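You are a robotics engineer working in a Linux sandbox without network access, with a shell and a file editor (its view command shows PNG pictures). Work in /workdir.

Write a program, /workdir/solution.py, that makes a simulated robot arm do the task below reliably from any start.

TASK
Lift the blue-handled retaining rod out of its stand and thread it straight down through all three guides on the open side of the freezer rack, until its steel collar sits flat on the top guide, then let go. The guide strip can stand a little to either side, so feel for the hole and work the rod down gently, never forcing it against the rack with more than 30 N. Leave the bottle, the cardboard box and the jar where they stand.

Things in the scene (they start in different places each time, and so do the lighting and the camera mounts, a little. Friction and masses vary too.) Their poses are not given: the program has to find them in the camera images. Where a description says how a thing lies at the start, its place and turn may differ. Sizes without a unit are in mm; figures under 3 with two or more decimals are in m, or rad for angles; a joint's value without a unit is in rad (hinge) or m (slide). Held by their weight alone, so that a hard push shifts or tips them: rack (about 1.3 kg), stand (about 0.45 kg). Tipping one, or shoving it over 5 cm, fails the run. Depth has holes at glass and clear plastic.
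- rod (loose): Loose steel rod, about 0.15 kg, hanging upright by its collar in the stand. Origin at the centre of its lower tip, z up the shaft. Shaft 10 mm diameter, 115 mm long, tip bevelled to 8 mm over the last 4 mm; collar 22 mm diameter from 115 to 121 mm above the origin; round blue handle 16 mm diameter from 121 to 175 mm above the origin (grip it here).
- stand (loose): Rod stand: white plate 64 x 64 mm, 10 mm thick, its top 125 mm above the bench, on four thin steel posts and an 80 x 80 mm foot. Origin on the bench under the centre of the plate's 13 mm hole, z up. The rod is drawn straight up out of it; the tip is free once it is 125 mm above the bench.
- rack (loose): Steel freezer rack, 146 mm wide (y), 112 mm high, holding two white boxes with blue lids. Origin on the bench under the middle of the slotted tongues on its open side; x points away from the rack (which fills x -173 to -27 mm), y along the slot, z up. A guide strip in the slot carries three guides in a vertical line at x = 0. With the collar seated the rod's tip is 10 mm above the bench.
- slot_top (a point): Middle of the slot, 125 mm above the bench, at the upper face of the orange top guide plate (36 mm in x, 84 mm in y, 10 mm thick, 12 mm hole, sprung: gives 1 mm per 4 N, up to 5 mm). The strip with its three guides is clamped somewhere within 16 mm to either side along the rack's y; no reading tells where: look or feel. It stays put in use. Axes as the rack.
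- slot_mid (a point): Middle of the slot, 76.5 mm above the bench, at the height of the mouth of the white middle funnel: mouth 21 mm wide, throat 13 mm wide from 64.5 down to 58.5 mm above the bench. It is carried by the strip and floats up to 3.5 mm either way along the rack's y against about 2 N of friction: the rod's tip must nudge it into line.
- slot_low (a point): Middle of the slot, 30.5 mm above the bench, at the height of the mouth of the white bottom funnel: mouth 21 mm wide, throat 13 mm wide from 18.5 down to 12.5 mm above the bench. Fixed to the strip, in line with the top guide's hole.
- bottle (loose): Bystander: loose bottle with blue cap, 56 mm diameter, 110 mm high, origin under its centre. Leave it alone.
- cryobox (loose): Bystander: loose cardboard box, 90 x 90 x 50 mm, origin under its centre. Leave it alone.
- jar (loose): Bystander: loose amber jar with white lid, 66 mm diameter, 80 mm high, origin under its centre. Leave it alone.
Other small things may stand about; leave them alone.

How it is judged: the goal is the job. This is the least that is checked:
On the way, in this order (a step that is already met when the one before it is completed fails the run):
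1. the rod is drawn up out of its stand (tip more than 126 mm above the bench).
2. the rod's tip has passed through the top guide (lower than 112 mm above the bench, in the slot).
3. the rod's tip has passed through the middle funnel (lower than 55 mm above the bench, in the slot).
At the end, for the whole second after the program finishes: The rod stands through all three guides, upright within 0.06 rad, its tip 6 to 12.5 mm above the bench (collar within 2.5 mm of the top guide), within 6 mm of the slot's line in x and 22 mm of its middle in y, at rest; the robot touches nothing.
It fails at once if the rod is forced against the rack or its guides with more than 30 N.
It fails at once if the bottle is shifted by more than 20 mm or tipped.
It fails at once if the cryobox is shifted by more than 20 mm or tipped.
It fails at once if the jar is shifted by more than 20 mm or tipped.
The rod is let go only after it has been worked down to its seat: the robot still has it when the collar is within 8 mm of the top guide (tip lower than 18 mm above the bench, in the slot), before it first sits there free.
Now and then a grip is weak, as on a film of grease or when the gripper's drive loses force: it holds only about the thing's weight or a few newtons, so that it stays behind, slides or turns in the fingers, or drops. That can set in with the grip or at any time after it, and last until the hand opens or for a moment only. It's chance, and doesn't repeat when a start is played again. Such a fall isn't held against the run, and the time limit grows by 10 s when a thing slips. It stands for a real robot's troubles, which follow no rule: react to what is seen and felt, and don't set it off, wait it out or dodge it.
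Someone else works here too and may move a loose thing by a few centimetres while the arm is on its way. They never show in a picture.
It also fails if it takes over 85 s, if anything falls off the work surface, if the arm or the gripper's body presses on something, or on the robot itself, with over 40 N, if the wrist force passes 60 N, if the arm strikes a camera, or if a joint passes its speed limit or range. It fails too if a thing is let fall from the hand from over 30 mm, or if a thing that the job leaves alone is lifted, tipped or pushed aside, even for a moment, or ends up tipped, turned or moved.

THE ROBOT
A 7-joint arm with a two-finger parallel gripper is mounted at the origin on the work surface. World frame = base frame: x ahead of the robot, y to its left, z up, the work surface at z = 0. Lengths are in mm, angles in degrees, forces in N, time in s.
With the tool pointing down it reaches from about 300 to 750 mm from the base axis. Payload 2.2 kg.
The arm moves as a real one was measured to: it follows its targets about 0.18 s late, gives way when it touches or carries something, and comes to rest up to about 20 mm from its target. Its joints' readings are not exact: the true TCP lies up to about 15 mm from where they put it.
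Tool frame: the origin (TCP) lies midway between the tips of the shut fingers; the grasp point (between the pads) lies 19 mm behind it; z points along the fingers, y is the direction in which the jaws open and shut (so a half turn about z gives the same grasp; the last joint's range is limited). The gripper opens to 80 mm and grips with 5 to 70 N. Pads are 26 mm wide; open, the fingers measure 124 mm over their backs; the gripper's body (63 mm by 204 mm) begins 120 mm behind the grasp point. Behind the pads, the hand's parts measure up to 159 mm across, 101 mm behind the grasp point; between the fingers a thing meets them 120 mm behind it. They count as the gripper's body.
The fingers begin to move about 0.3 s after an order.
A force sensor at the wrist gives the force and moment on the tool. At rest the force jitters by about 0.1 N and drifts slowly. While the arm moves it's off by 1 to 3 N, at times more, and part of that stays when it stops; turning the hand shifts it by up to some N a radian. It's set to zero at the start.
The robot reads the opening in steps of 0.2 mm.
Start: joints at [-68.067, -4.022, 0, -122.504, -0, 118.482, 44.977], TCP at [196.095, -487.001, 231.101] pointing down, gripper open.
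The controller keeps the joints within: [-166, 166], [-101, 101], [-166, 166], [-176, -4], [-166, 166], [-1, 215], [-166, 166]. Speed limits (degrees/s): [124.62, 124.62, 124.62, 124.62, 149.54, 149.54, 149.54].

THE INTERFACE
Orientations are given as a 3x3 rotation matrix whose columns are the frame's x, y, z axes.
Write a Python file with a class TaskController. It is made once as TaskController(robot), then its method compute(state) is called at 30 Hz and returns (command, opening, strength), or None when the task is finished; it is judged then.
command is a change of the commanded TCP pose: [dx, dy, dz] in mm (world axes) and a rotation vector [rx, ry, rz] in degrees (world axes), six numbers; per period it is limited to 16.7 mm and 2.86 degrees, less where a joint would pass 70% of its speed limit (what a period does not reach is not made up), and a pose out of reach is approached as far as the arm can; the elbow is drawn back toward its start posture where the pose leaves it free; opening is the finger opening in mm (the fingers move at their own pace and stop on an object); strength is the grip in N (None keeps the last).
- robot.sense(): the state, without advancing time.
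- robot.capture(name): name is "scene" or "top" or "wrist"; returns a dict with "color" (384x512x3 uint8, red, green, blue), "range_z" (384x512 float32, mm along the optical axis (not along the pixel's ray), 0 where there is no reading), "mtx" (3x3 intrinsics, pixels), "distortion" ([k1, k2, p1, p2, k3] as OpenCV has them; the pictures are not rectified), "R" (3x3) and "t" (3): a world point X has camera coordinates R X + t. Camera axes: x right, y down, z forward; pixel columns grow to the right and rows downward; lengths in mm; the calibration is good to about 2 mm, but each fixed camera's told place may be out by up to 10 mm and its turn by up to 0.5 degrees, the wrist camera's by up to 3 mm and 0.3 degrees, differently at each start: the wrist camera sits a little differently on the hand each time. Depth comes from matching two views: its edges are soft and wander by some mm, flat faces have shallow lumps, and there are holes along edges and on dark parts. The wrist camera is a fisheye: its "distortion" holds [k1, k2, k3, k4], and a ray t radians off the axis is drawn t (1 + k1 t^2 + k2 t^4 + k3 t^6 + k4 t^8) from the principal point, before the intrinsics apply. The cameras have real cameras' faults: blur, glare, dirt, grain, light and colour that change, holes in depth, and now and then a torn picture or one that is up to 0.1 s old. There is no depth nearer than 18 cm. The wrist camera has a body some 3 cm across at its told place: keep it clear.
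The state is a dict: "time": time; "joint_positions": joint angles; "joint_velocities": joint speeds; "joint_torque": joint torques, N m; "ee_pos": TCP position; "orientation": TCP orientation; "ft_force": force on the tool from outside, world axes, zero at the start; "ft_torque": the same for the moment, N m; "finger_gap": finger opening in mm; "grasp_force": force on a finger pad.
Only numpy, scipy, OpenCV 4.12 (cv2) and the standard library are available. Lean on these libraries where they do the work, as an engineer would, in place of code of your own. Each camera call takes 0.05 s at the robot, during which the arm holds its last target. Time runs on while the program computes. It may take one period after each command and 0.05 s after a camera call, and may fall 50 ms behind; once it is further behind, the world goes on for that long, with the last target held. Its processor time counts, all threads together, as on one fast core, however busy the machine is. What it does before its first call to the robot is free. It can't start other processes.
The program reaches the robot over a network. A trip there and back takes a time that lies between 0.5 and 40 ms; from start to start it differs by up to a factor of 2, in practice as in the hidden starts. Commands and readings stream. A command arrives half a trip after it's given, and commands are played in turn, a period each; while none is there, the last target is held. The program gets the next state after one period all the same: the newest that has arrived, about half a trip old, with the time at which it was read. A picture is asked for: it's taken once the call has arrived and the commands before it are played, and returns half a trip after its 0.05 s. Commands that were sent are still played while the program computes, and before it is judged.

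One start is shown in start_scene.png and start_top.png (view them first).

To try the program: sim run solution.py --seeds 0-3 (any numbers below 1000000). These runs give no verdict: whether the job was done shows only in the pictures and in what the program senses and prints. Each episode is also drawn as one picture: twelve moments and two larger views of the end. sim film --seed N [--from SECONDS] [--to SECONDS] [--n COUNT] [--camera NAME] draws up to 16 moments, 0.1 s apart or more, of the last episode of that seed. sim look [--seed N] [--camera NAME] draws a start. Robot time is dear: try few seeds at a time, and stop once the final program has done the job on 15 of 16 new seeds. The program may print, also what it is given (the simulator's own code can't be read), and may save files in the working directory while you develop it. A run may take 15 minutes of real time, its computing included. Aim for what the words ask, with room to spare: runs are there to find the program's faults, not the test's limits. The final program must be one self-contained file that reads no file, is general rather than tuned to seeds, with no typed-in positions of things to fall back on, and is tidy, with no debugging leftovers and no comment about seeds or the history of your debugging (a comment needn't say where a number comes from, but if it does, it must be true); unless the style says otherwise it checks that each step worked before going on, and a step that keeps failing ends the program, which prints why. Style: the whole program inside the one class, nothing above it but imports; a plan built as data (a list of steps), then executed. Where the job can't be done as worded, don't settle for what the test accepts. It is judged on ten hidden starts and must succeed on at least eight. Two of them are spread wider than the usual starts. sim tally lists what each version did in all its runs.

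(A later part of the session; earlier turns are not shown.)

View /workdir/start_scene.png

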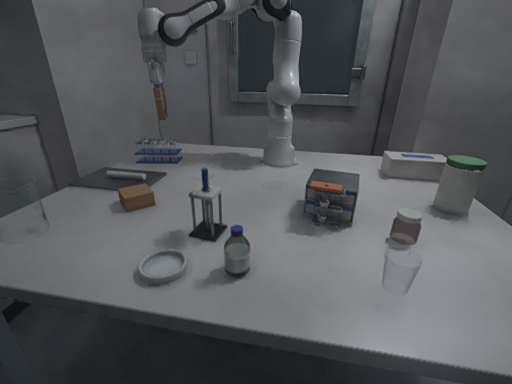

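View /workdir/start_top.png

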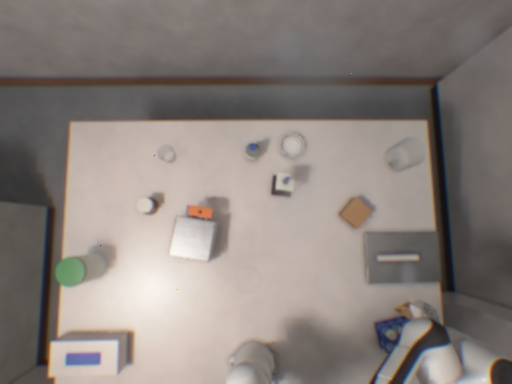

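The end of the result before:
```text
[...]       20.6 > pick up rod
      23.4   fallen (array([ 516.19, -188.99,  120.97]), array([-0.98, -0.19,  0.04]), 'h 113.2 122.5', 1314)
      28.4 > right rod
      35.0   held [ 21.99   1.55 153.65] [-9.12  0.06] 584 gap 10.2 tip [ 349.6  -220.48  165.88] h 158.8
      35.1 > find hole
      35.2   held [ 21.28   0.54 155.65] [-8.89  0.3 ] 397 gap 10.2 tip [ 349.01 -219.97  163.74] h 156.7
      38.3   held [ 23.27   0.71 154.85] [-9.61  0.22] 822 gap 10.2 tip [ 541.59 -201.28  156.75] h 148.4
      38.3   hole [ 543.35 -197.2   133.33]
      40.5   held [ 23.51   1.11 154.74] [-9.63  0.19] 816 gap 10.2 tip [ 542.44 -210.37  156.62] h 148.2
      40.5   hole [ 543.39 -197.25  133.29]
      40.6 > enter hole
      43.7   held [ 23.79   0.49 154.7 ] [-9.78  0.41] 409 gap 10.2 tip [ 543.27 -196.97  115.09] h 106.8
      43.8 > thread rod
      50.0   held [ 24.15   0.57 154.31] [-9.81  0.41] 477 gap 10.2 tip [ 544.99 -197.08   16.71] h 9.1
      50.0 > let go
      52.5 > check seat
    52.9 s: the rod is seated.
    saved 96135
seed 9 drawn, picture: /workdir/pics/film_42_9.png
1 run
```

```bash
cd /workdir; sed -n 1,460p solution.py
```

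```bash
cd /workdir; sed -n '460,$p' solution.py
```

```text
from types import SimpleNamespace

import cv2
import numpy as np
from scipy.optimize import least_squares
from scipy.spatial import cKDTree
from scipy.spatial.transform import Rotation


class TaskController:
    """Draws the retaining rod out of its stand and threads it through the rack's guides.

    The fixed cameras say roughly where things are. Everything fine is measured with the
    wrist camera, relative to the hand and to the bench as that camera sees it, so that
    errors of the joint readings and of the camera's mount cancel. Units: mm, N, s.
    """

    RATE = 30.0

    # The rod as (from, to, radius) along its axis, counted from the tip.
    SHAFT, COLLAR, HANDLE = (0.0, 115.0, 5.0), (115.0, 121.0, 11.0), (121.0, 175.0, 8.0)
    ROD_WEIGHT = 1.5
    PLATE_TOP = 125.0       # height of the stand's plate and of the top guide
    RACK_TOP = 112.0
    SEAT = 10.0             # height of the tip when the collar rests on either of them
    GUIDE_SIZE = np.array([84.0, 36.0])
    HOLE_RADIUS = 6.0

    LOOK_HEIGHT = 235.0     # of the TCP while it looks for the rod
    CARRY_HEIGHT = 150.0    # of the rod's tip
    GRIP_AT = 128.0         # place of the TCP along an upright rod
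    GRIP_FORCE = 50.0
    LEAST_FORCE = 5.0       # of the gripper's drive
    PIVOT_FORCE = 2.2       # on the pads, in a pinch that lets the rod turn by its weight
    PINCH_FORCE = 30.0      # a firm pinch that does not splay the fingertips
    PINCH_GIVE = 0.25       # mm of opening per N less
    OPEN, PINCH_OPEN = 80.0, 32.0
    HELD_GAP = (7.0, 20.0)  # finger readings that mean the handle is between the pads
    EMPTY_GAP = 2.5
    TOUCH_FORCE = 4.5
    PUSH_FORCE = 12.0

    # The arm: modified DH rows (a, d, alpha), and the impedance, joint friction and delay
    # that its torque readings show. SI units, apart from the lengths.
    DH = ((0, 333, 0), (0, 0, -90), (0, 316, 90), (82.5, 0, 90),
          (-82.5, 384, -90), (0, 0, 90), (88, 0, 90))
    FLANGE, TCP = 107.0, 312.3
    JOINT_STIFFNESS = np.diag([40.0, 30, 50, 25, 35, 25, 10])
    JOINT_DAMPING = np.diag([4.0, 6, 5, 5, 3, 2, 1])
    FLANGE_STIFFNESS = np.diag([400.0, 400, 400, 15, 15, 15])
    FLANGE_DAMPING = np.diag([37.0, 37, 37, 2, 2, 2])
    FRICTION_BIAS = np.array([0.25, -0.94, 0.58, 0.17, 0.15, -0.2, 0.0])
    FRICTION = np.array([0.45, 1.16, 0.4, 0.92, 0.8, 0.77, 0.44])
    MOVING_MASS = 4.5
    ELBOW_RETURN = 0.34     # rate at which joint 3 is drawn back to zero
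    DELAY = 4               # periods

    class Failed(Exception):
        """A step did not work; the plan says where to take it up again."""

    class RodLost(Failed):
        """The rod is not in the hand, or must be gripped afresh."""

    # ------------------------------------------------------------------ the plan

    def __init__(self, robot):
        self.robot = robot
        # A step goes on to the next one, or to `then`, or to the branch it returns.
        # If it fails, the plan is taken up again at `retry`, until its `tries` are spent.
        self.plan = [
            dict(name="survey", action=self.survey, retry="survey", tries=6),
            dict(name="find rod", action=self.find_rod, retry="find rod", tries=5,
                 branches={"fallen": "pick up rod"}),
            dict(name="grip rod", action=self.grip_rod, retry="find rod", tries=4),
            dict(name="draw rod", action=self.draw_rod, retry="grip rod", tries=5,
                 branches={"in guides": "thread rod"}),
            dict(name="find hole", action=self.find_hole, retry="find hole", tries=5),
            dict(name="enter hole", action=self.enter_hole, retry="find hole", tries=9),
            dict(name="thread rod", action=self.thread_rod, retry="thread rod", tries=6),
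            dict(name="let go", action=self.let_go, retry="let go", tries=2),
            dict(name="check seat", action=self.check_seat, retry="find rod", tries=2, then="end"),
            dict(name="pick up rod", action=self.pick_up_rod, retry="find rod", tries=3),
            dict(name="right rod", action=self.right_rod, retry="find rod", tries=2, then="find hole"),
        ]
        self.failures = {step["name"]: 0 for step in self.plan}
        self.commands = self.execute()
        self.state = None
        self.rays = {}
        self.opening, self.strength = self.OPEN, self.GRIP_FORCE
        self.outward = None     # the level direction from the robot to the work
        self.heading = None     # the side of the hand on which its camera is kept
        self.rod_place = None   # about where the rod is
        self.bench = None       # the bench as the wrist camera last saw it
        self.rod = None         # the rod in the world, as last seen
        self.held = None        # the rod in the tool frame, while it is gripped
        self.hole = None        # centre of the top guide's hole

    def compute(self, state):
        self.state = state
        return next(self.commands, None)

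    def execute(self):
        """Runs the plan; a failed step sends it back, a step out of tries ends it."""
        self.start_servo()
        names = [step["name"] for step in self.plan] + ["end"]
        name = names[0]
        while name != "end":
            index = names.index(name)
            step = self.plan[index]
            try:
                yield from self.hold(1 / self.RATE)
                branch = yield from step["action"]()
                name = step["branches"][branch] if branch else step.get("then", names[index + 1])
            except self.Failed as failure:
                self.failures[name] += 1
                print(f"{self.state['time']:.1f} s, {name}: {failure}")
                if self.failures[name] >= step["tries"]:
                    print(f"Giving up: '{name}' keeps failing ({failure}).")
                    return
                name = "find rod" if isinstance(failure, self.RodLost) else step["retry"]
        print(f"{self.state['time']:.1f} s: the rod is seated.")

    # ------------------------------------------------------------------ the steps

    def survey(self):
        """Finds the handle and the top guide roughly, with a fixed camera."""
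        yield from self.hold(0.1)
        camera = ("top", "scene")[self.failures["survey"] % 2]
        view = self.look(camera, 2)
        handle = self.densest(view.points[view.blue & self.within(view.height, 138, 200)], 20)
        guide = self.densest(view.points[view.orange & self.within(view.height, 108, 140)], 50)
        if len(handle) < 4 or len(guide) < 20:
            raise self.Failed(f"the {camera} camera does not show both the rod and the guide")
        self.rod_place = np.median(handle, axis=0)
        self.hole = np.append(np.median(guide, axis=0)[:2], self.PLATE_TOP)
        middle = self.rod_place + self.hole
        self.outward = self.unit([middle[0], middle[1], 0.0])

    def find_rod(self):
        """Looks down on the rod with the hand open; each new try looks from another side."""
        self.heading = self.outward
        self.stop()
        yield from self.open_hand()
        here = self.goal.position
        height = np.clip(here[2] + 20, self.LOOK_HEIGHT, 305.0)
        if height - here[2] > 30:
            yield from self.move(np.append(here[:2], height), speed=150)
        misses = self.failures["find rod"]
        aside = 110 * self.spoke(misses) * (misses > 0)
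        above = self.within_reach(np.append((self.rod_place + aside)[:2], height))
        yield from self.move(above, self.hand_frame([0, 0, -1], self.heading), speed=260)
        yield from self.settle(2.0)
        view = self.look("wrist", 3)
        self.rod = self.see_upright_rod(view, self.rod_place, 120)
        fallen = self.rod is None
        if fallen:
            self.rod = self.see_fallen_rod(view, self.rod_place, 400)
        if self.rod is None:
            raise self.Failed("the rod is not to be seen")
        self.rod_place = self.along(self.rod, 150)
        return "fallen" if fallen else None

    def grip_rod(self):
        """Comes down round the handle, looking again on the way, and shuts the fingers."""
        yield from self.open_hand()
        frame = self.hand_frame(-self.bench.up, self.heading)
        stops = [(self.HANDLE[1] + 18, 5.0), (self.GRIP_AT, 2.0)]
        if (self.goal.position - self.rod.tip) @ self.rod.axis < self.HANDLE[1]:
            del stops[0]
        for place, tolerance in stops:
            for _ in range(4):
                target = self.along(self.rod, place)
                if (yield from self.move(target, frame, speed=70, limit=8.0)):
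                    raise self.Failed("the fingers met something on the way to the handle")
                yield from self.settle(1.0)
                self.rod = self.see_upright_rod(self.look("wrist", 3), self.rod_place, 70)
                if self.rod is None:
                    raise self.Failed("lost sight of the handle")
                self.rod_place = self.along(self.rod, 150)
                if np.linalg.norm(self.along(self.rod, place) - target) < tolerance:
                    break
            else:
                raise self.Failed("the hand does not come to rest over the handle")
        yield from self.shut_hand(self.GRIP_FORCE)

    def draw_rod(self):
        """Draws the rod out of the stand; if that goes wrong, it is put down again."""
        rest_height = self.tip_height()
        if np.linalg.norm((self.tip() - self.hole)[:2]) < 15.0:
            yield from self.slide_to(min(rest_height + 15, self.PLATE_TOP - 12), speed=30)
            return "in guides"
        try:
            if (yield from self.slide_to(self.PLATE_TOP - 22, speed=65)):
                raise self.Failed("the rod is caught in its stand")
            yield from self.settle(1.5)
            view = self.look("wrist", 3)
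            self.check_grip(view)
            guide = self.see_guide(view)
            self.hole = self.hole if guide is None else guide
            if (yield from self.slide_to(self.CARRY_HEIGHT, speed=80)):
                raise self.Failed("the rod is caught at the top of its stand")
        except self.Failed:
            if self.held is not None:
                yield from self.slide_to(rest_height, speed=65, limit=6.0)
            raise
        return None

    def check_grip(self, view):
        """Fails if the rod has slipped, and the first two times also if it is about to."""
        before, self.held = self.held, self.see_held_rod(view)
        slip = self.held.tip - before.tip
        force = self.state["grasp_force"]
        doubtful = slip[2] > 2.5 or force < 0.9 * self.GRIP_FORCE
        if np.linalg.norm(slip) > 8.0 or (doubtful and self.failures["draw rod"] < 2):
            raise self.Failed(f"weak grip ({np.linalg.norm(slip):.0f} mm of slip, {force:.0f} N on the pads)")

    def find_hole(self):
        """Holds the tip just behind the hole, and measures both in the same pictures."""
        self.held = self.see_held_rod(self.look("wrist", 2))
        for _ in range(4):
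            if self.tip_height() < self.PLATE_TOP + 12:
                yield from self.slide_to(self.CARRY_HEIGHT, speed=60)
            aim = self.hole
            spot = self.at_height(aim - 14 * self.heading, self.CARRY_HEIGHT - 2)
            if (yield from self.move_tip(spot, speed=190, limit=10.0)):
                raise self.Failed("the rod met something on the way to the rack")
            yield from self.settle(1.5)
            view = self.look("wrist", 4)
            self.held = self.see_held_rod(view)
            guide = self.see_guide(view)
            if guide is None:
                raise self.Failed("the top guide is not to be seen")
            self.hole = self.see_hole(view, guide)
            moved = self.hole - aim
            in_plain_sight = np.linalg.norm(moved[:2]) < 10.0 and moved @ self.heading > -4.0
            if in_plain_sight and self.tip_height() > self.PLATE_TOP + 6:
                return
        raise self.Failed("no steady sight of the guide's hole")

    def enter_hole(self):
        """Lowers the tip into the top guide; after two misses it feels on a ring round the spot."""
        misses = self.failures["enter hole"]
        offset = 2.4 * self.spoke(misses) * (misses > 1)
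        spot = self.at_height(self.hole + offset, self.PLATE_TOP + 7)
        if (yield from self.move_tip(spot, speed=40, limit=self.TOUCH_FORCE + 2)):
            raise self.Failed("the tip met something above the guide")
        yield from self.settle(1.0)
        if (yield from self.slide_to(self.PLATE_TOP - 18, speed=18, limit=self.TOUCH_FORCE)):
            raise self.Failed(f"the tip stopped at a height of {self.tip_height():.0f} mm")
        view = self.look("wrist", 2)
        self.held = self.see_held_rod(view)
        if self.tip_height() > self.PLATE_TOP - 5 or not self.in_guide(view, self.tip()):
            raise self.Failed("the tip is not in the guide")

    def thread_rod(self):
        """Works the rod down through both funnels until the collar is felt on the guide."""
        stops = self.failures["thread rod"]
        if stops:
            height = min(self.tip_height() + 10, self.PLATE_TOP - 12)
            yield from self.slide_to(height, speed=25)
            lean = np.radians(0.8) * self.spoke(stops)
            tip = self.at_height(self.hole, height) - (self.PLATE_TOP - height) * lean
            yield from self.move_tip(tip, lean, speed=10, limit=self.TOUCH_FORCE)
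        if not (yield from self.slide_to(self.SEAT + 5, speed=26, limit=self.PUSH_FORCE)):
            yield from self.slide_to(self.SEAT - 10, speed=9, limit=self.TOUCH_FORCE)
            self.stop()
        yield from self.hold(0.3)
        self.held = self.see_held_rod(self.look("wrist", 3), turn=0)
        if self.tip_height() > self.SEAT + 2.0:
            raise self.Failed(f"the tip stopped at a height of {self.tip_height():.0f} mm")

    def let_go(self):
        """Opens the fingers and draws the hand back along them."""
        self.rod_place = self.goal.position
        yield from self.open_hand()
        if self.state["finger_gap"] < self.OPEN - 15:
            raise self.Failed("the fingers do not open")
        yield from self.move(self.goal.position - 80 * self.goal.frame.as_matrix()[:, 2], speed=90)

    def check_seat(self):
        """Sees that the rod stands in the guide with its collar down."""
        yield from self.settle(1.5)
        view = self.look("wrist", 3)
        rod = self.see_upright_rod(view, self.rod_place, 40)
        if rod is None or not self.in_guide(view, rod.tip):
            raise self.Failed("the rod does not stand in the guide")
        if self.height(rod.tip) > self.SEAT + 2.5:
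            raise self.Failed(f"the collar is {self.height(rod.tip) - self.SEAT:.0f} mm too high")

    def pick_up_rod(self):
        """Pinches a fallen rod lightly near the end of its handle."""
        for _ in range(4):
            aim = self.rod_place
            above = self.at_height(aim, max(self.height(aim) + 60, 160.0))
            frame = self.hand_frame(-self.bench.up, self.along_fallen_rod())
            if (yield from self.move(self.within_reach(above), frame, speed=170, limit=10.0)):
                raise self.Failed("the hand met something on the way to the fallen rod")
            yield from self.settle(1.5)
            view = self.look("wrist", 3)
            self.rod = self.see_fallen_rod(view, self.rod_place, 100)
            if self.rod is None:
                raise self.Failed("lost sight of the fallen rod")
            self.rod_place = self.along(self.rod, 150)
            if np.linalg.norm(self.rod_place - aim) < 8.0:
                break
        target, frame = self.choose_pinch(view)
        self.opening = self.PINCH_OPEN
        yield from self.hold(0.4)
        back = -frame.as_matrix()[:, 2]
        clear = max(135.0 - self.height(target), 30.0) / back[2]
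        for distance, speed in ((clear, 150), (15.0, 80), (0.0, 25)):
            if (yield from self.move(target + distance * back, frame, speed=speed, limit=5.0)):
                break
        if np.linalg.norm(self.state["ee_pos"] - target) > 5.0:
            yield from self.move(target + clear * back, speed=100)
            raise self.Failed("the fingers met something above the fallen rod")
        yield from self.shut_hand(self.LEAST_FORCE)

    def right_rod(self):
        """Lifts the pinched handle and eases the pinch, so that the rod swings down.

        The floor catches the tip some 20 degrees short of upright. The hand leans to meet
        the rod there: further if it hangs on the side where the camera could not see it.
        """
        up, forward = self.bench.up, self.along_fallen_rod()
        pinch = self.goal
        back = pinch.frame.apply([0, 0, -1])
        top = pinch.position + back * (self.floor() + 144 - self.height(pinch.position)) / (back @ up)
        leans = (0.25, 0.12, 0.0) if self.rod.axis @ forward < 0 else (-0.45, -0.25, 0.0)
        frames = [self.hand_frame(lean * forward - up, forward) for lean in leans]
        try:
            if (yield from self.move(top, speed=100, limit=6.0)):
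                raise self.Failed("the fallen rod is caught under something")
            yield from self.move(top, next((f for f in frames if self.reachable(top, f)), frames[-1]))
            yield from self.ease_pinch()
            self.opening, self.strength = 0.0, self.PINCH_FORCE
            yield from self.hold(0.6)
            yield from self.move(self.at_height(top, 315.0), frames[-1], speed=130)
            yield from self.settle(2.0)
            self.held = self.rod_at(np.array([0.0, 0.0, 155.0]), np.array([0.0, 0.0, -1.0]))
            self.held = self.see_held_rod(self.look("wrist", 3), turn=44)
        except self.Failed:
            if self.held is not None:
                self.strength = self.LEAST_FORCE
                yield from self.move(top, pinch.frame, limit=6.0)
                yield from self.move(pinch.position + 5 * back, limit=6.0)
            raise
        # What slant remains is taken up by the hand, which has most reach leaning sideways.
        sideways = np.cross([0, 0, 1], self.outward)
        self.heading = sideways * np.sign(sideways @ self.goal.frame.apply([1, 0, 0]))

    def ease_pinch(self):
        """Opens the fingers by a hair, until their flex presses with about PIVOT_FORCE."""
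        self.opening = self.state["finger_gap"]
        for _ in range(4):
            excess = self.state["grasp_force"] - self.PIVOT_FORCE
            if excess < 0.5:
                break
            self.opening += self.PINCH_GIVE * excess
            yield from self.hold(0.7)

    def floor(self):
        """The height of what the fallen rod lies on."""
        return self.RACK_TOP if self.height(self.rod_place) > self.RACK_TOP else 0.0

    def along_fallen_rod(self):
        """The level direction along the fallen rod that is kinder to the last joint."""
        level = self.unit(np.append(self.rod.axis[:2], 0.0))
        return level if level @ self.outward > 0 else -level

    def choose_pinch(self, view):
        """The TCP's place and orientation for a pinch that keeps the hand clear of other things."""
        forward, up = self.along_fallen_rod(), self.bench.up
        floor = self.floor()
        others = view.points[(self.off_rod(view.points, view.eye, self.rod) > 5) & (view.height > floor + 10)]
        options = []
        for lean in (0.0, 0.2, -0.2, 0.4, -0.4):
            frame = self.hand_frame(lean * forward - up, forward)
            for place in (164.0, 154.0):
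                pinch = self.along(self.rod, place)
                target = pinch + frame.apply([0, 0, 9])
                target = self.at_height(target, max(self.height(target), floor + 1.5 + 8 * abs(lean)))
                x, y, z = frame.inv().apply(others - target).T
                fingers = (z < 0) & (np.abs(x) < 20 - 0.08 * z) & (np.abs(y) < self.PINCH_OPEN / 2 + 10 - 0.3 * z)
                body = (z < -133) & (np.abs(x) < 38) & (np.abs(y) < 108)
                camera = (z < -150) & self.within(x, 0, 105) & (np.abs(y) < 30)
                if self.reachable(target, frame):
                    options.append((max((fingers | body | camera).sum(), 10), len(options), target, frame))
        if not options or min(options)[0] > 40:
            raise self.Failed("there is no room for the fingers round the fallen rod")
        return min(options)[2:]

    # ------------------------------------------------------------------ the hand

    def open_hand(self):
        self.held, self.opening = None, self.OPEN
        for _ in range(int(2 * self.RATE)):
            if self.state["finger_gap"] > self.OPEN - 12:
                return
            yield from self.hold(1 / self.RATE)

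    def shut_hand(self, strength):
        """Shuts the fingers on the rod last seen, and notes how it lies in them."""
        self.opening, self.strength = 0.0, strength
        for _ in range(int(1.5 * self.RATE)):
            yield from self.hold(1 / self.RATE)
            if self.state["grasp_force"] > 0.9 * strength:
                break
        yield from self.hold(0.2)
        gap = self.state["finger_gap"]
        if not self.within(gap, *self.HELD_GAP):
            raise self.Failed(f"the fingers shut to {gap:.0f} mm, not on the handle")
        frame, position = self.state["orientation"], self.state["ee_pos"]
        self.held = self.rod_at((self.rod.tip - position) @ frame, self.rod.axis @ frame)

    def tip(self):
        return self.state["ee_pos"] + self.state["orientation"] @ self.held.tip

    def tip_height(self):
        return self.height(self.tip())

    # ------------------------------------------------------------------ motion

    def hold(self, seconds):
        for _ in range(round(seconds * self.RATE)):
            yield self.servo(self.goal.position, self.goal.frame)

    def settle(self, tolerance):
        """Waits, for 1.5 s at most, until the hand rests at its goal."""
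        calm = 0
        for _ in range(int(1.5 * self.RATE)):
            yield self.servo(self.goal.position, self.goal.frame)
            error = self.difference(self.goal, self.pose())
            near = 1000 * np.linalg.norm(error[:3]) + 130 * np.linalg.norm(error[3:]) < tolerance
            calm = calm + 1 if near else 0
            if calm >= 5:
                return

    def move(self, position, frame=None, speed=100.0, limit=15.0, give=False):
        """Moves in a straight line. Returns True if a force over `limit` stopped it.

        With `give`, the line shifts sideways away from what the rod rubs against.
        """
        start = self.goal
        travel = position - start.position
        turn = np.zeros(3) if frame is None else (frame * start.frame.inv()).as_rotvec()
        distance = np.linalg.norm(travel)
        ramp = np.clip(np.sqrt(speed) / 18, 0.3, 1.0)
        cruise = max(distance / speed, np.linalg.norm(turn) / min(speed / 170, 1.0), ramp)
        pulse = np.hanning(int(ramp * self.RATE) + 2)
        rates = np.convolve(np.ones(int(cruise * self.RATE)), pulse)
        shares = np.append(np.cumsum(rates) / rates.sum(), np.ones(self.DELAY))
        rest, shift = self.wrench.copy(), np.zeros(3)
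        for share in shares:
            load = self.wrench - rest
            if np.linalg.norm(load[:3]) > limit:
                self.stop()
                return True
            if give:
                shift += 5.0 / self.RATE * self.side_force(load)
```

```text
                shift += 5.0 / self.RATE * self.side_force(load)
                shift *= 5.0 / max(5.0, np.linalg.norm(shift))
            yield self.servo(start.position + share * travel + shift,
                             Rotation.from_rotvec(share * turn) * start.frame)
        return False

    def move_tip(self, point, lean=0.0, **options):
        """Brings the held rod's tip to `point`, with the rod upright but for the vector `lean`."""
        axis = self.unit(self.bench.up + lean)
        frame = Rotation.align_vectors([axis, np.cross(self.heading, axis)], [self.held.axis, [0, 1, 0]],
                                       weights=[np.inf, 1])[0]
        return (yield from self.move(point - frame.apply(self.held.tip), frame, **options))

    def slide_to(self, height, speed, limit=8.0):
        """Moves the held rod straight up or down until its tip is at `height`."""
        tip = self.goal.position + self.goal.frame.apply(self.held.tip)
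        position = self.goal.position + (height - self.height(tip)) * self.bench.up
        return (yield from self.move(position, speed=speed, limit=limit, give=True))

    def side_force(self, load):
        """The sideways force on the rod, from the wrist's moment, which is the quieter signal."""
        sensor = self.state["ee_pos"] - (self.TCP - self.FLANGE) * self.state["orientation"][:, 2]
        arm = (self.at_height(self.tip(), self.PLATE_TOP - 5) - sensor) / 1000
        moment = load[3:] - np.cross(arm, [0.0, 0.0, load[2]])
        force = np.array([moment[1], -moment[0], 0.0]) / arm[2]
        size = np.linalg.norm(force)
        noise = 0.3 + 1.5 * np.linalg.norm(arm[:2]) / abs(arm[2])
        return force * np.clip(size - noise, 0.0, 2.0) / max(size, noise)

    # ------------------------------------------------------------------ the servo

    def start_servo(self):
        self.goal = self.target = self.pose()
        self.recent_goals = [self.goal] * (self.DELAY + 1)
        self.joint_speed = np.zeros(7)
        self.direction = np.zeros(7)
        self.trim = np.zeros(7)
        self.recent_trims = [self.trim] * int(self.RATE)
        self.wrench = np.zeros(6)

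    def stop(self):
        """Makes the present pose the goal and forgets the push built up against an obstacle."""
        self.goal = SimpleNamespace(position=self.state["ee_pos"], frame=self.goal.frame)
        self.recent_goals = [self.goal] * (self.DELAY + 1)
        self.joint_speed = np.zeros(7)
        self.trim = self.recent_trims[0]

    def servo(self, position, frame):
        """One period's command that makes the soft, sticky arm follow the given goal.

        It works out the joint torques wanted (damping, friction, load and PID feedback) and
        offsets the arm's target by the stretch at which its impedance gives those torques.
        """
        state = self.state
        if self.held is not None and state["finger_gap"] < self.EMPTY_GAP:
            self.rod_place, self.held = self.tip(), None
            raise self.RodLost("the rod has left the fingers")
        self.wrench += 0.4 * (np.append(state["ft_force"], state["ft_torque"]) - self.wrench)
        joints = np.radians(state["joint_positions"])
        tool, flange = self.jacobian(joints, self.TCP), self.jacobian(joints, self.FLANGE)
        inverse = tool.T @ np.linalg.inv(tool @ tool.T + 1e-5 * np.eye(6))
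        stiffness = self.JOINT_STIFFNESS + flange.T @ self.FLANGE_STIFFNESS @ flange
        damping = self.JOINT_DAMPING + flange.T @ self.FLANGE_DAMPING @ flange

        goal = SimpleNamespace(position=position, frame=frame)
        speed = inverse @ self.difference(goal, self.goal) * self.RATE
        acceleration = (speed - self.joint_speed) * self.RATE
        self.goal, self.joint_speed = goal, speed
        self.recent_goals = self.recent_goals[1:] + [goal]
        due, due_next = self.recent_goals[:2]
        error = inverse @ self.difference(due, self.pose())
        error_rate = inverse @ (self.difference(due_next, due) * self.RATE
                                - tool @ np.radians(state["joint_velocities"]))

        swivel = np.eye(7)[2] - inverse @ tool[:, 2]
        elbow = -self.ELBOW_RETURN * joints[2] * swivel / max(swivel[2], 0.1)
        wanted = speed + elbow + 2.4 * (error + 0.075 * error_rate)
        sense = np.clip(wanted / (0.0023 * np.array([1, 1, 1, 1, 1, 1, 3])), -1, 1)
        self.direction += 0.4 * (sense - self.direction)
        self.trim = self.trim + 2.5 / self.RATE * stiffness @ np.clip(error, -0.006, 0.006)
        self.recent_trims = self.recent_trims[1:] + [self.trim]
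        weight = 0.0 if self.held is None else self.ROD_WEIGHT
        torque = (self.FRICTION_BIAS + self.FRICTION * self.direction + self.trim
                  + damping @ speed + weight * tool[2]
                  + self.MOVING_MASS * flange[:3].T @ flange[:3] @ acceleration
                  + stiffness @ (0.65 * error + 0.065 * error_rate))

        stretch = tool @ np.linalg.solve(stiffness, torque)
        step = self.difference(SimpleNamespace(position=position + 1000 * stretch[:3],
                                               frame=Rotation.from_rotvec(stretch[3:]) * frame),
                               self.target)
        step /= max(1.0, np.linalg.norm(step[:3]) / 0.016, np.linalg.norm(step[3:]) / 0.045,
                    np.abs(inverse @ step).max() / 0.045)
        self.target = SimpleNamespace(position=self.target.position + 1000 * step[:3],
                                      frame=Rotation.from_rotvec(step[3:]) * self.target.frame)
        return np.append(1000 * step[:3], np.degrees(step[3:])), self.opening, self.strength

    def pose(self):
        return SimpleNamespace(position=np.array(self.state["ee_pos"]),
                               frame=Rotation.from_matrix(self.state["orientation"]))

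    @staticmethod
    def difference(pose, other):
        """`pose` less `other`, in m and rad."""
        return np.append((pose.position - other.position) / 1000,
                         (pose.frame * other.frame.inv()).as_rotvec())

    def links(self, joints):
        """The seven joints' frames, as 4x4 matrices."""
        frames, frame = [], np.eye(4)
        for (a, d, alpha), angle in zip(self.DH, joints):
            ca, sa = np.cos(np.radians(alpha)), np.sin(np.radians(alpha))
            c, s = np.cos(angle), np.sin(angle)
            frame = frame @ np.array([[c, -s, 0, a], [s * ca, c * ca, -sa, -d * sa],
                                      [s * sa, c * sa, ca, d * ca], [0, 0, 0, 1]])
            frames.append(frame)
        return np.array(frames)

    def jacobian(self, joints, reach):
        """For the point `reach` mm along the last joint's axis; in m and rad."""
        frames = self.links(joints)
        axes, origins = frames[:, :3, 2], frames[:, :3, 3]
        arms = (origins[-1] + reach * axes[-1] - origins) / 1000
        return np.vstack([np.cross(axes, arms).T, axes.T])

    # ------------------------------------------------------------------ seeing

    def look(self, camera, count):
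        """Takes `count` pictures; returns them with their points, less fingers and floors."""
        shots = [self.robot.capture(camera) for _ in range(count)]
        self.state = self.robot.sense()
        if camera not in self.rays:
            self.rays[camera] = self.pixel_rays(shots[0], fisheye=camera == "wrist")
        pixels, rays = self.rays[camera]
        points, colours = [], []
        for shot in shots:
            depth = shot["range_z"].ravel()[pixels]
            cloud = (rays * depth[:, None] - shot["t"]) @ shot["R"]
            keep = (depth > 0) & self.within(np.hypot(cloud[:, 0], cloud[:, 1]), 200, 900)
            points.append(cloud[keep])
            colours.append(shot["color"].reshape(-1, 3)[pixels[keep]])
        points, colours = np.vstack(points), np.vstack(colours)
        bench = self.fit_bench(points[::11])
        if camera == "wrist" or self.bench is None:
            self.bench = bench
        height = points @ bench.up - bench.level
        white = np.median(colours[::11][np.abs(height[::11]) < 3], axis=0)
        in_hand = (points - self.state["ee_pos"]) @ self.state["orientation"]
        jaw = max(5.0, self.state["finger_gap"] / 2 - 8)
        fingers = (in_hand[:, 2] < 2.0) & (np.abs(in_hand[:, 1]) > jaw) & (np.abs(in_hand[:, 0]) < 30)
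        floors = (height < 3.0) | (np.abs(height - self.RACK_TOP) < 2.5)
        keep = ~fingers & ~floors
        red, green, blue = ((colours[keep] + 4.0) / (white + 4.0)).T
        return SimpleNamespace(shots=shots, eye=-shots[0]["t"] @ shots[0]["R"],
                               points=points[keep], height=height[keep],
                               blue=(blue > 1.18 * red) & (blue > 1.08 * green),
                               orange=(red > 1.25 * blue) & (red > green))

    @staticmethod
    def pixel_rays(shot, fisheye):
        """The usable pixels' indices, and their rays at unit depth."""
        rows, columns = np.indices(shot["range_z"].shape).reshape(2, -1)
        matrix = shot["mtx"]
        off_axis = np.hypot(columns - matrix[0, 2], rows - matrix[1, 2]) / matrix[0, 0]
        pixels = np.flatnonzero(off_axis < 1.15)
        grid = np.stack([columns, rows], axis=1)[pixels, None].astype(float)
        undistort = cv2.fisheye.undistortPoints if fisheye else cv2.undistortPoints
        rays = undistort(grid, matrix, np.asarray(shot["distortion"]))[:, 0]
        return pixels, np.column_stack([rays, np.ones(len(rays))])

    def fit_bench(self, points):
        terms = np.column_stack([points[:, :2], np.ones(len(points))])
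        error = points[:, 2]
        for band in (30, 12, 6, 4, 3):
            near = np.abs(error) < band
            if near.sum() < 200:
                raise self.Failed("the bench is not to be seen")
            plane = np.linalg.lstsq(terms[near], points[near, 2], rcond=None)[0]
            error = points[:, 2] - terms @ plane
        up = self.unit([-plane[0], -plane[1], 1.0])
        return SimpleNamespace(up=up, level=plane[2] * up[2])

    def see_upright_rod(self, view, place, radius):
        """The rod that stands in a hole within `radius` of `place`, or None."""
        near = np.linalg.norm(view.points[:, :2] - place[:2], axis=1) < radius
        high = near & (view.height > self.PLATE_TOP + 3.5)
        marked = high & view.blue
        handle = self.densest(view.points[marked if marked.sum() > 20 else high], 14)
        if len(handle) < 12:
            return None
        centre, up = np.median(handle, axis=0), self.bench.up
        points = view.points[high & (np.linalg.norm(view.points[:, :2] - centre[:2], axis=1) < 20)]
        away = self.unit(np.append((centre - view.eye)[:2], 0.0))
        guesses = [self.rod_at(self.at_height(centre + back * away, self.SEAT), up)
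                   for back in (-2.0, 1.0, 4.0, 7.0)]
        rod = self.fit_rod(points, view.eye, guesses, np.arange(0, 115, 2), firmness=8.0)
        standing = rod is not None and self.height(rod.tip) > self.SEAT - 6
        return rod if standing and rod.support > 0.5 * len(points) else None

    def see_fallen_rod(self, view, place, radius):
        """The rod that lies or leans with its handle within `radius` of `place`, or None."""
        near = np.linalg.norm(view.points[:, :2] - place[:2], axis=1) < radius
        blue = view.points[near & view.blue & (view.height < 220)]
        best, best_share = None, 0.55
        for _ in range(6):
            patch = self.densest(blue, 32, dimensions=3)
            if len(patch) < 15:
                break
            blue = blue[np.linalg.norm(blue - patch.mean(axis=0), axis=1) > 36]
            for rod in self.rods_through(view, patch):
                distance = np.abs(self.off_rod(view.points, view.eye, rod))
                steel = ~view.blue & ((view.points - rod.tip) @ rod.axis < self.SHAFT[1])
                share = (distance < 2.5).sum() / (distance < 10).sum()
                if (steel & (distance < 2.5)).sum() > 15 and share > best_share:
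                    best, best_share = rod, share
        return best

    def rods_through(self, view, patch):
        """Yields the fits of a fallen rod, either way round, that have `patch` as their handle."""
        spreads, directions = np.linalg.eigh(np.cov(patch.T))
        if spreads[2] < 2.5 * spreads[1] or abs(directions[2, 2]) > 0.94:
            return
        centre = patch.mean(axis=0) + 6 * self.unit(patch[0] - view.eye)
        tilts = 0.06 * np.mgrid[-4:5, -4:5].reshape(2, -1).T @ directions[:, :2].T
        for axis in (directions[:, 2], -directions[:, 2]):
            rough = self.rod_at(centre - 148 * axis, axis)
            points = view.points[self.off_rod(view.points, view.eye, rough) < 25]
            guesses = [self.rod_at(centre - 148 * each, each) for each in map(self.unit, axis + tilts)]
            rod = self.fit_rod(points, view.eye, guesses, np.arange(-16, 17, 2), firmness=0.1)
            if rod is not None:
                yield rod

    def see_held_rod(self, view, turn=30):
        """Measures the rod in the tool frame; it may have slid, or turned by `turn` degrees."""
        position, frame = self.state["ee_pos"], self.state["orientation"]
        points = (view.points[view.height > self.PLATE_TOP + 3.5] - position) @ frame
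        points = points[(np.abs(points[:, 1]) < 14) & (np.linalg.norm(points, axis=1) < 190)]
        middle = self.along(self.held, -self.held.tip @ self.held.axis)
        axes = Rotation.from_rotvec(np.outer(np.arange(-turn, turn + 1, 2), [0, 1, 0]), degrees=True)
        guesses = [self.rod_at(middle + [shift, 0, 0] - self.HANDLE[1] * axis, axis)
                   for axis in axes.apply(self.held.axis) for shift in (-6, -3, 0, 3, 6)]
        rod = self.fit_rod(points, (view.eye - position) @ frame, guesses,
                           np.arange(0, 60, 2), firmness=0.3 if turn else 8.0)
        if rod is None or rod.support < 0.5 * len(points):
            raise self.Failed("the rod is not seen clearly in the hand")
        return rod

    def fit_rod(self, points, eye, guesses, slides, firmness):
        """Fits the rod's shape to `points` seen from `eye`; None if it is not there.

        The fit starts from the best of `guesses`, slid along its axis by the best of `slides`.
        `firmness` says how strongly that guess's direction is kept.
        """
        if len(points) < 30:
            return None
        sample = points[::len(points) // 200 + 1]
        misfits = np.array([np.minimum(np.abs(self.off_rod(sample, eye, rod, slides[:, None])), 3).sum(axis=1)
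                            for rod in guesses])
        line, slide = np.unravel_index(misfits.argmin(), misfits.shape)
        guess = self.rod_at(self.along(guesses[line], slides[slide]), guesses[line].axis)
        across = np.linalg.svd(guess.axis[None])[2][1:]

        def adjusted(values):
            axis = self.unit(guess.axis + values[3:] @ across / 100)
            return self.rod_at(self.along(guess, 130) + values[:3] - 130 * axis, axis)

        def residuals(values):
            distance = self.off_rod(points, eye, adjusted(values))
            softened = np.sign(distance) * np.sqrt(np.log1p((distance / 0.7) ** 2))
            return np.append(softened, firmness * values[3:])

        rod = adjusted(least_squares(residuals, np.zeros(5), max_nfev=25, ftol=1e-4).x)
        rod.support = int((np.abs(self.off_rod(points, eye, rod)) < 1.5).sum())
        return rod if rod.support >= 30 else None

    def off_rod(self, points, eye, rod, slide=0.0):
        """Signed distances of `points` from the rod's surface, less the shaft's hidden side."""
        offsets = points - rod.tip
        along = offsets @ rod.axis
        radial = np.linalg.norm(offsets - along[:, None] * rod.axis, axis=1)
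        distances = []
        for start, end, radius in (self.SHAFT, self.COLLAR, self.HANDLE):
            side, face = radial - radius, np.maximum(start + slide - along, along - end - slide)
            outside = np.hypot(np.maximum(side, 0), np.maximum(face, 0))
            distances.append(outside + np.minimum(np.maximum(side, face), 0))
        to_eye = eye - rod.tip
        behind = -offsets @ self.unit(to_eye - (to_eye @ rod.axis) * rod.axis)
        distances[0] = np.where(behind > 0, np.hypot(distances[0], behind), distances[0])
        return np.min(distances, axis=0)

    def see_guide(self, view):
        """The middle of the top guide's face, from its outline and hole in depth; or None."""
        level = np.abs(view.height - self.PLATE_TOP) < 4
        near = np.linalg.norm(view.points[:, :2] - self.hole[:2], axis=1) < 150
        orange = self.densest(view.points[level & near & view.orange], 55)
        centre = (orange.mean(axis=0) if len(orange) > 30 else self.hole)[:2]
        for _ in range(3):
            plate = view.points[level & (np.linalg.norm(view.points[:, :2] - centre, axis=1) < 52), :2]
            if len(plate) < 60:
                return None
            centre = plate.mean(axis=0)
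        length = np.linalg.eigh(np.cov(plate.T))[1][:, 1]
        grid = self.plate_grid(np.append(centre, self.PLATE_TOP), 56, 1.5)
        rise = np.array([self.plan_view(shot, grid)[1] for shot in view.shots])
        seen = (rise < 4).sum(axis=0)
        on_plate = (np.abs(rise) < 3).sum(axis=0)[seen > 0] / seen[seen > 0]
        places = grid[seen > 0][:, :2]

        def residuals(values):
            cos, sin = np.cos(values[2] / 40), np.sin(values[2] / 40)
            local = (places - values[:2]) @ np.array([[cos, -sin], [sin, cos]])
            inside = np.minimum((self.GUIDE_SIZE / 2 - np.abs(local)).min(axis=1),
                                np.linalg.norm(local, axis=1) - self.HOLE_RADIUS)
            return 0.5 + 0.5 * np.tanh(inside / 2) - on_plate

        fit = least_squares(residuals, np.append(centre, 40 * np.arctan2(length[1], length[0])),
                            x_scale=1.0, max_nfev=20)
        if (np.abs(fit.fun) > 0.5).sum() > 0.3 * on_plate.sum():
            return None
        return self.at_height(np.append(fit.x[:2], grid[..., 2].mean()), self.PLATE_TOP)

    def in_guide(self, view, point):
        """Whether `point` is on the guides' line."""
        guide = self.see_guide(view)
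        return guide is not None and np.linalg.norm(self.at_height(point, self.PLATE_TOP) - guide) < 9.0

    def see_hole(self, view, guide):
        """The hole's centre: midway between `guide` and the dark disc seen near it, if any."""
        pitch = 0.25
        grid = self.plate_grid(guide, 14.5, pitch)
        margin = int(4.5 / pitch)
        radius = np.linalg.norm(grid - guide, axis=2)[margin:-margin, margin:-margin]
        pattern = np.clip(radius - self.HOLE_RADIUS, -1, 1).astype(np.float32)
        mask = (radius < self.HOLE_RADIUS + 3.5).astype(np.float32)
        picture = np.median([self.plan_view(shot, grid)[0] for shot in view.shots], axis=0)
        glow = (picture[..., 0] - 0.4 * picture[..., 2]).astype(np.float32)
        scores = np.nan_to_num(cv2.matchTemplate(glow, pattern, cv2.TM_CCOEFF_NORMED, mask=mask))
        row, column = np.unravel_index(scores.argmax(), scores.shape)
        disc = grid[row + len(pattern) // 2, column + len(pattern) // 2]
        if scores[row, column] < 0.6 or np.linalg.norm(disc - guide) > 4.0:
            return guide
        return (disc + guide) / 2

    def plate_grid(self, centre, reach, pitch):
        """A square grid of points at the plates' height, out to `reach` from `centre`."""
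        half = round(reach / pitch)
        x, y = pitch * (np.indices((2 * half + 1,) * 2) - half)
        return self.at_height(centre + np.stack([x, y, 0 * x], axis=-1), self.PLATE_TOP)

    @staticmethod
    def plan_view(shot, grid):
        """A wrist picture's colours at the grid's points, and how much nearer its depth is."""
        seen = grid @ shot["R"].T + shot["t"]
        pixels = cv2.fisheye.projectPoints(seen.reshape(-1, 1, 3), np.zeros(3), np.zeros(3),
                                           shot["mtx"], np.asarray(shot["distortion"]))[0]
        pixels = pixels.reshape(*grid.shape[:2], 2).astype(np.float32)
        colours = cv2.remap(shot["color"].astype(np.float32), pixels, None, cv2.INTER_CUBIC)
        return colours, seen[..., 2] - cv2.remap(shot["range_z"], pixels, None, cv2.INTER_NEAREST)

    # ------------------------------------------------------------------ geometry

    def height(self, points):
        return points @ self.bench.up - self.bench.level

    def at_height(self, points, height):
        """`points` moved straight up or down to `height` above the bench."""
        return points + np.multiply.outer(height - self.height(points), self.bench.up)

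    def reachable(self, position, frame):
        """Whether the arm, short of being stretched straight, can put the TCP there."""
        wrist = position - frame.apply([0, 0, self.TCP])
        shoulder = np.array([0.0, 0.0, self.DH[0][1]])
        return np.linalg.norm(wrist - shoulder) < 785.0

    @staticmethod
    def within_reach(point):
        radius = np.linalg.norm(point[:2])
        return np.append(point[:2] * np.clip(radius, 330.0, 730.0) / radius, point[2])

    def hand_frame(self, fingers, camera_side):
        """The orientation with z along `fingers` and x as near `camera_side` as it can be."""
        z = self.unit(fingers)
        y = self.unit(np.cross(z, camera_side))
        return Rotation.from_matrix(np.column_stack([np.cross(y, z), y, z]))

    @staticmethod
    def densest(points, radius, dimensions=2):
        """Those of `points` within `radius` of their densest spot, by default seen from above."""
        if not len(points):
            return points
        places = points[:, :dimensions]
        tree = cKDTree(places)
        seeds = places[::len(places) // 200 + 1]
        centre = seeds[tree.query_ball_point(seeds, radius, return_length=True).argmax()]
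        for _ in range(3):
            group = tree.query_ball_point(centre, radius)
            centre = places[group].mean(axis=0)
        return points[group]

    @staticmethod
    def spoke(number):
        """Level directions for successive tries, a golden angle apart."""
        return np.array([np.cos(2.4 * number), np.sin(2.4 * number), 0.0])

    @staticmethod
    def rod_at(tip, axis):
        """A rod's pose: the centre of its tip, and the direction from there to the handle."""
        return SimpleNamespace(tip=tip, axis=axis)

    @staticmethod
    def along(rod, distance):
        return rod.tip + distance * rod.axis

    @staticmethod
    def within(values, low, high):
        return (values > low) & (values < high)

    @staticmethod
    def unit(vector):
        return np.asarray(vector, float) / np.linalg.norm(vector)
```

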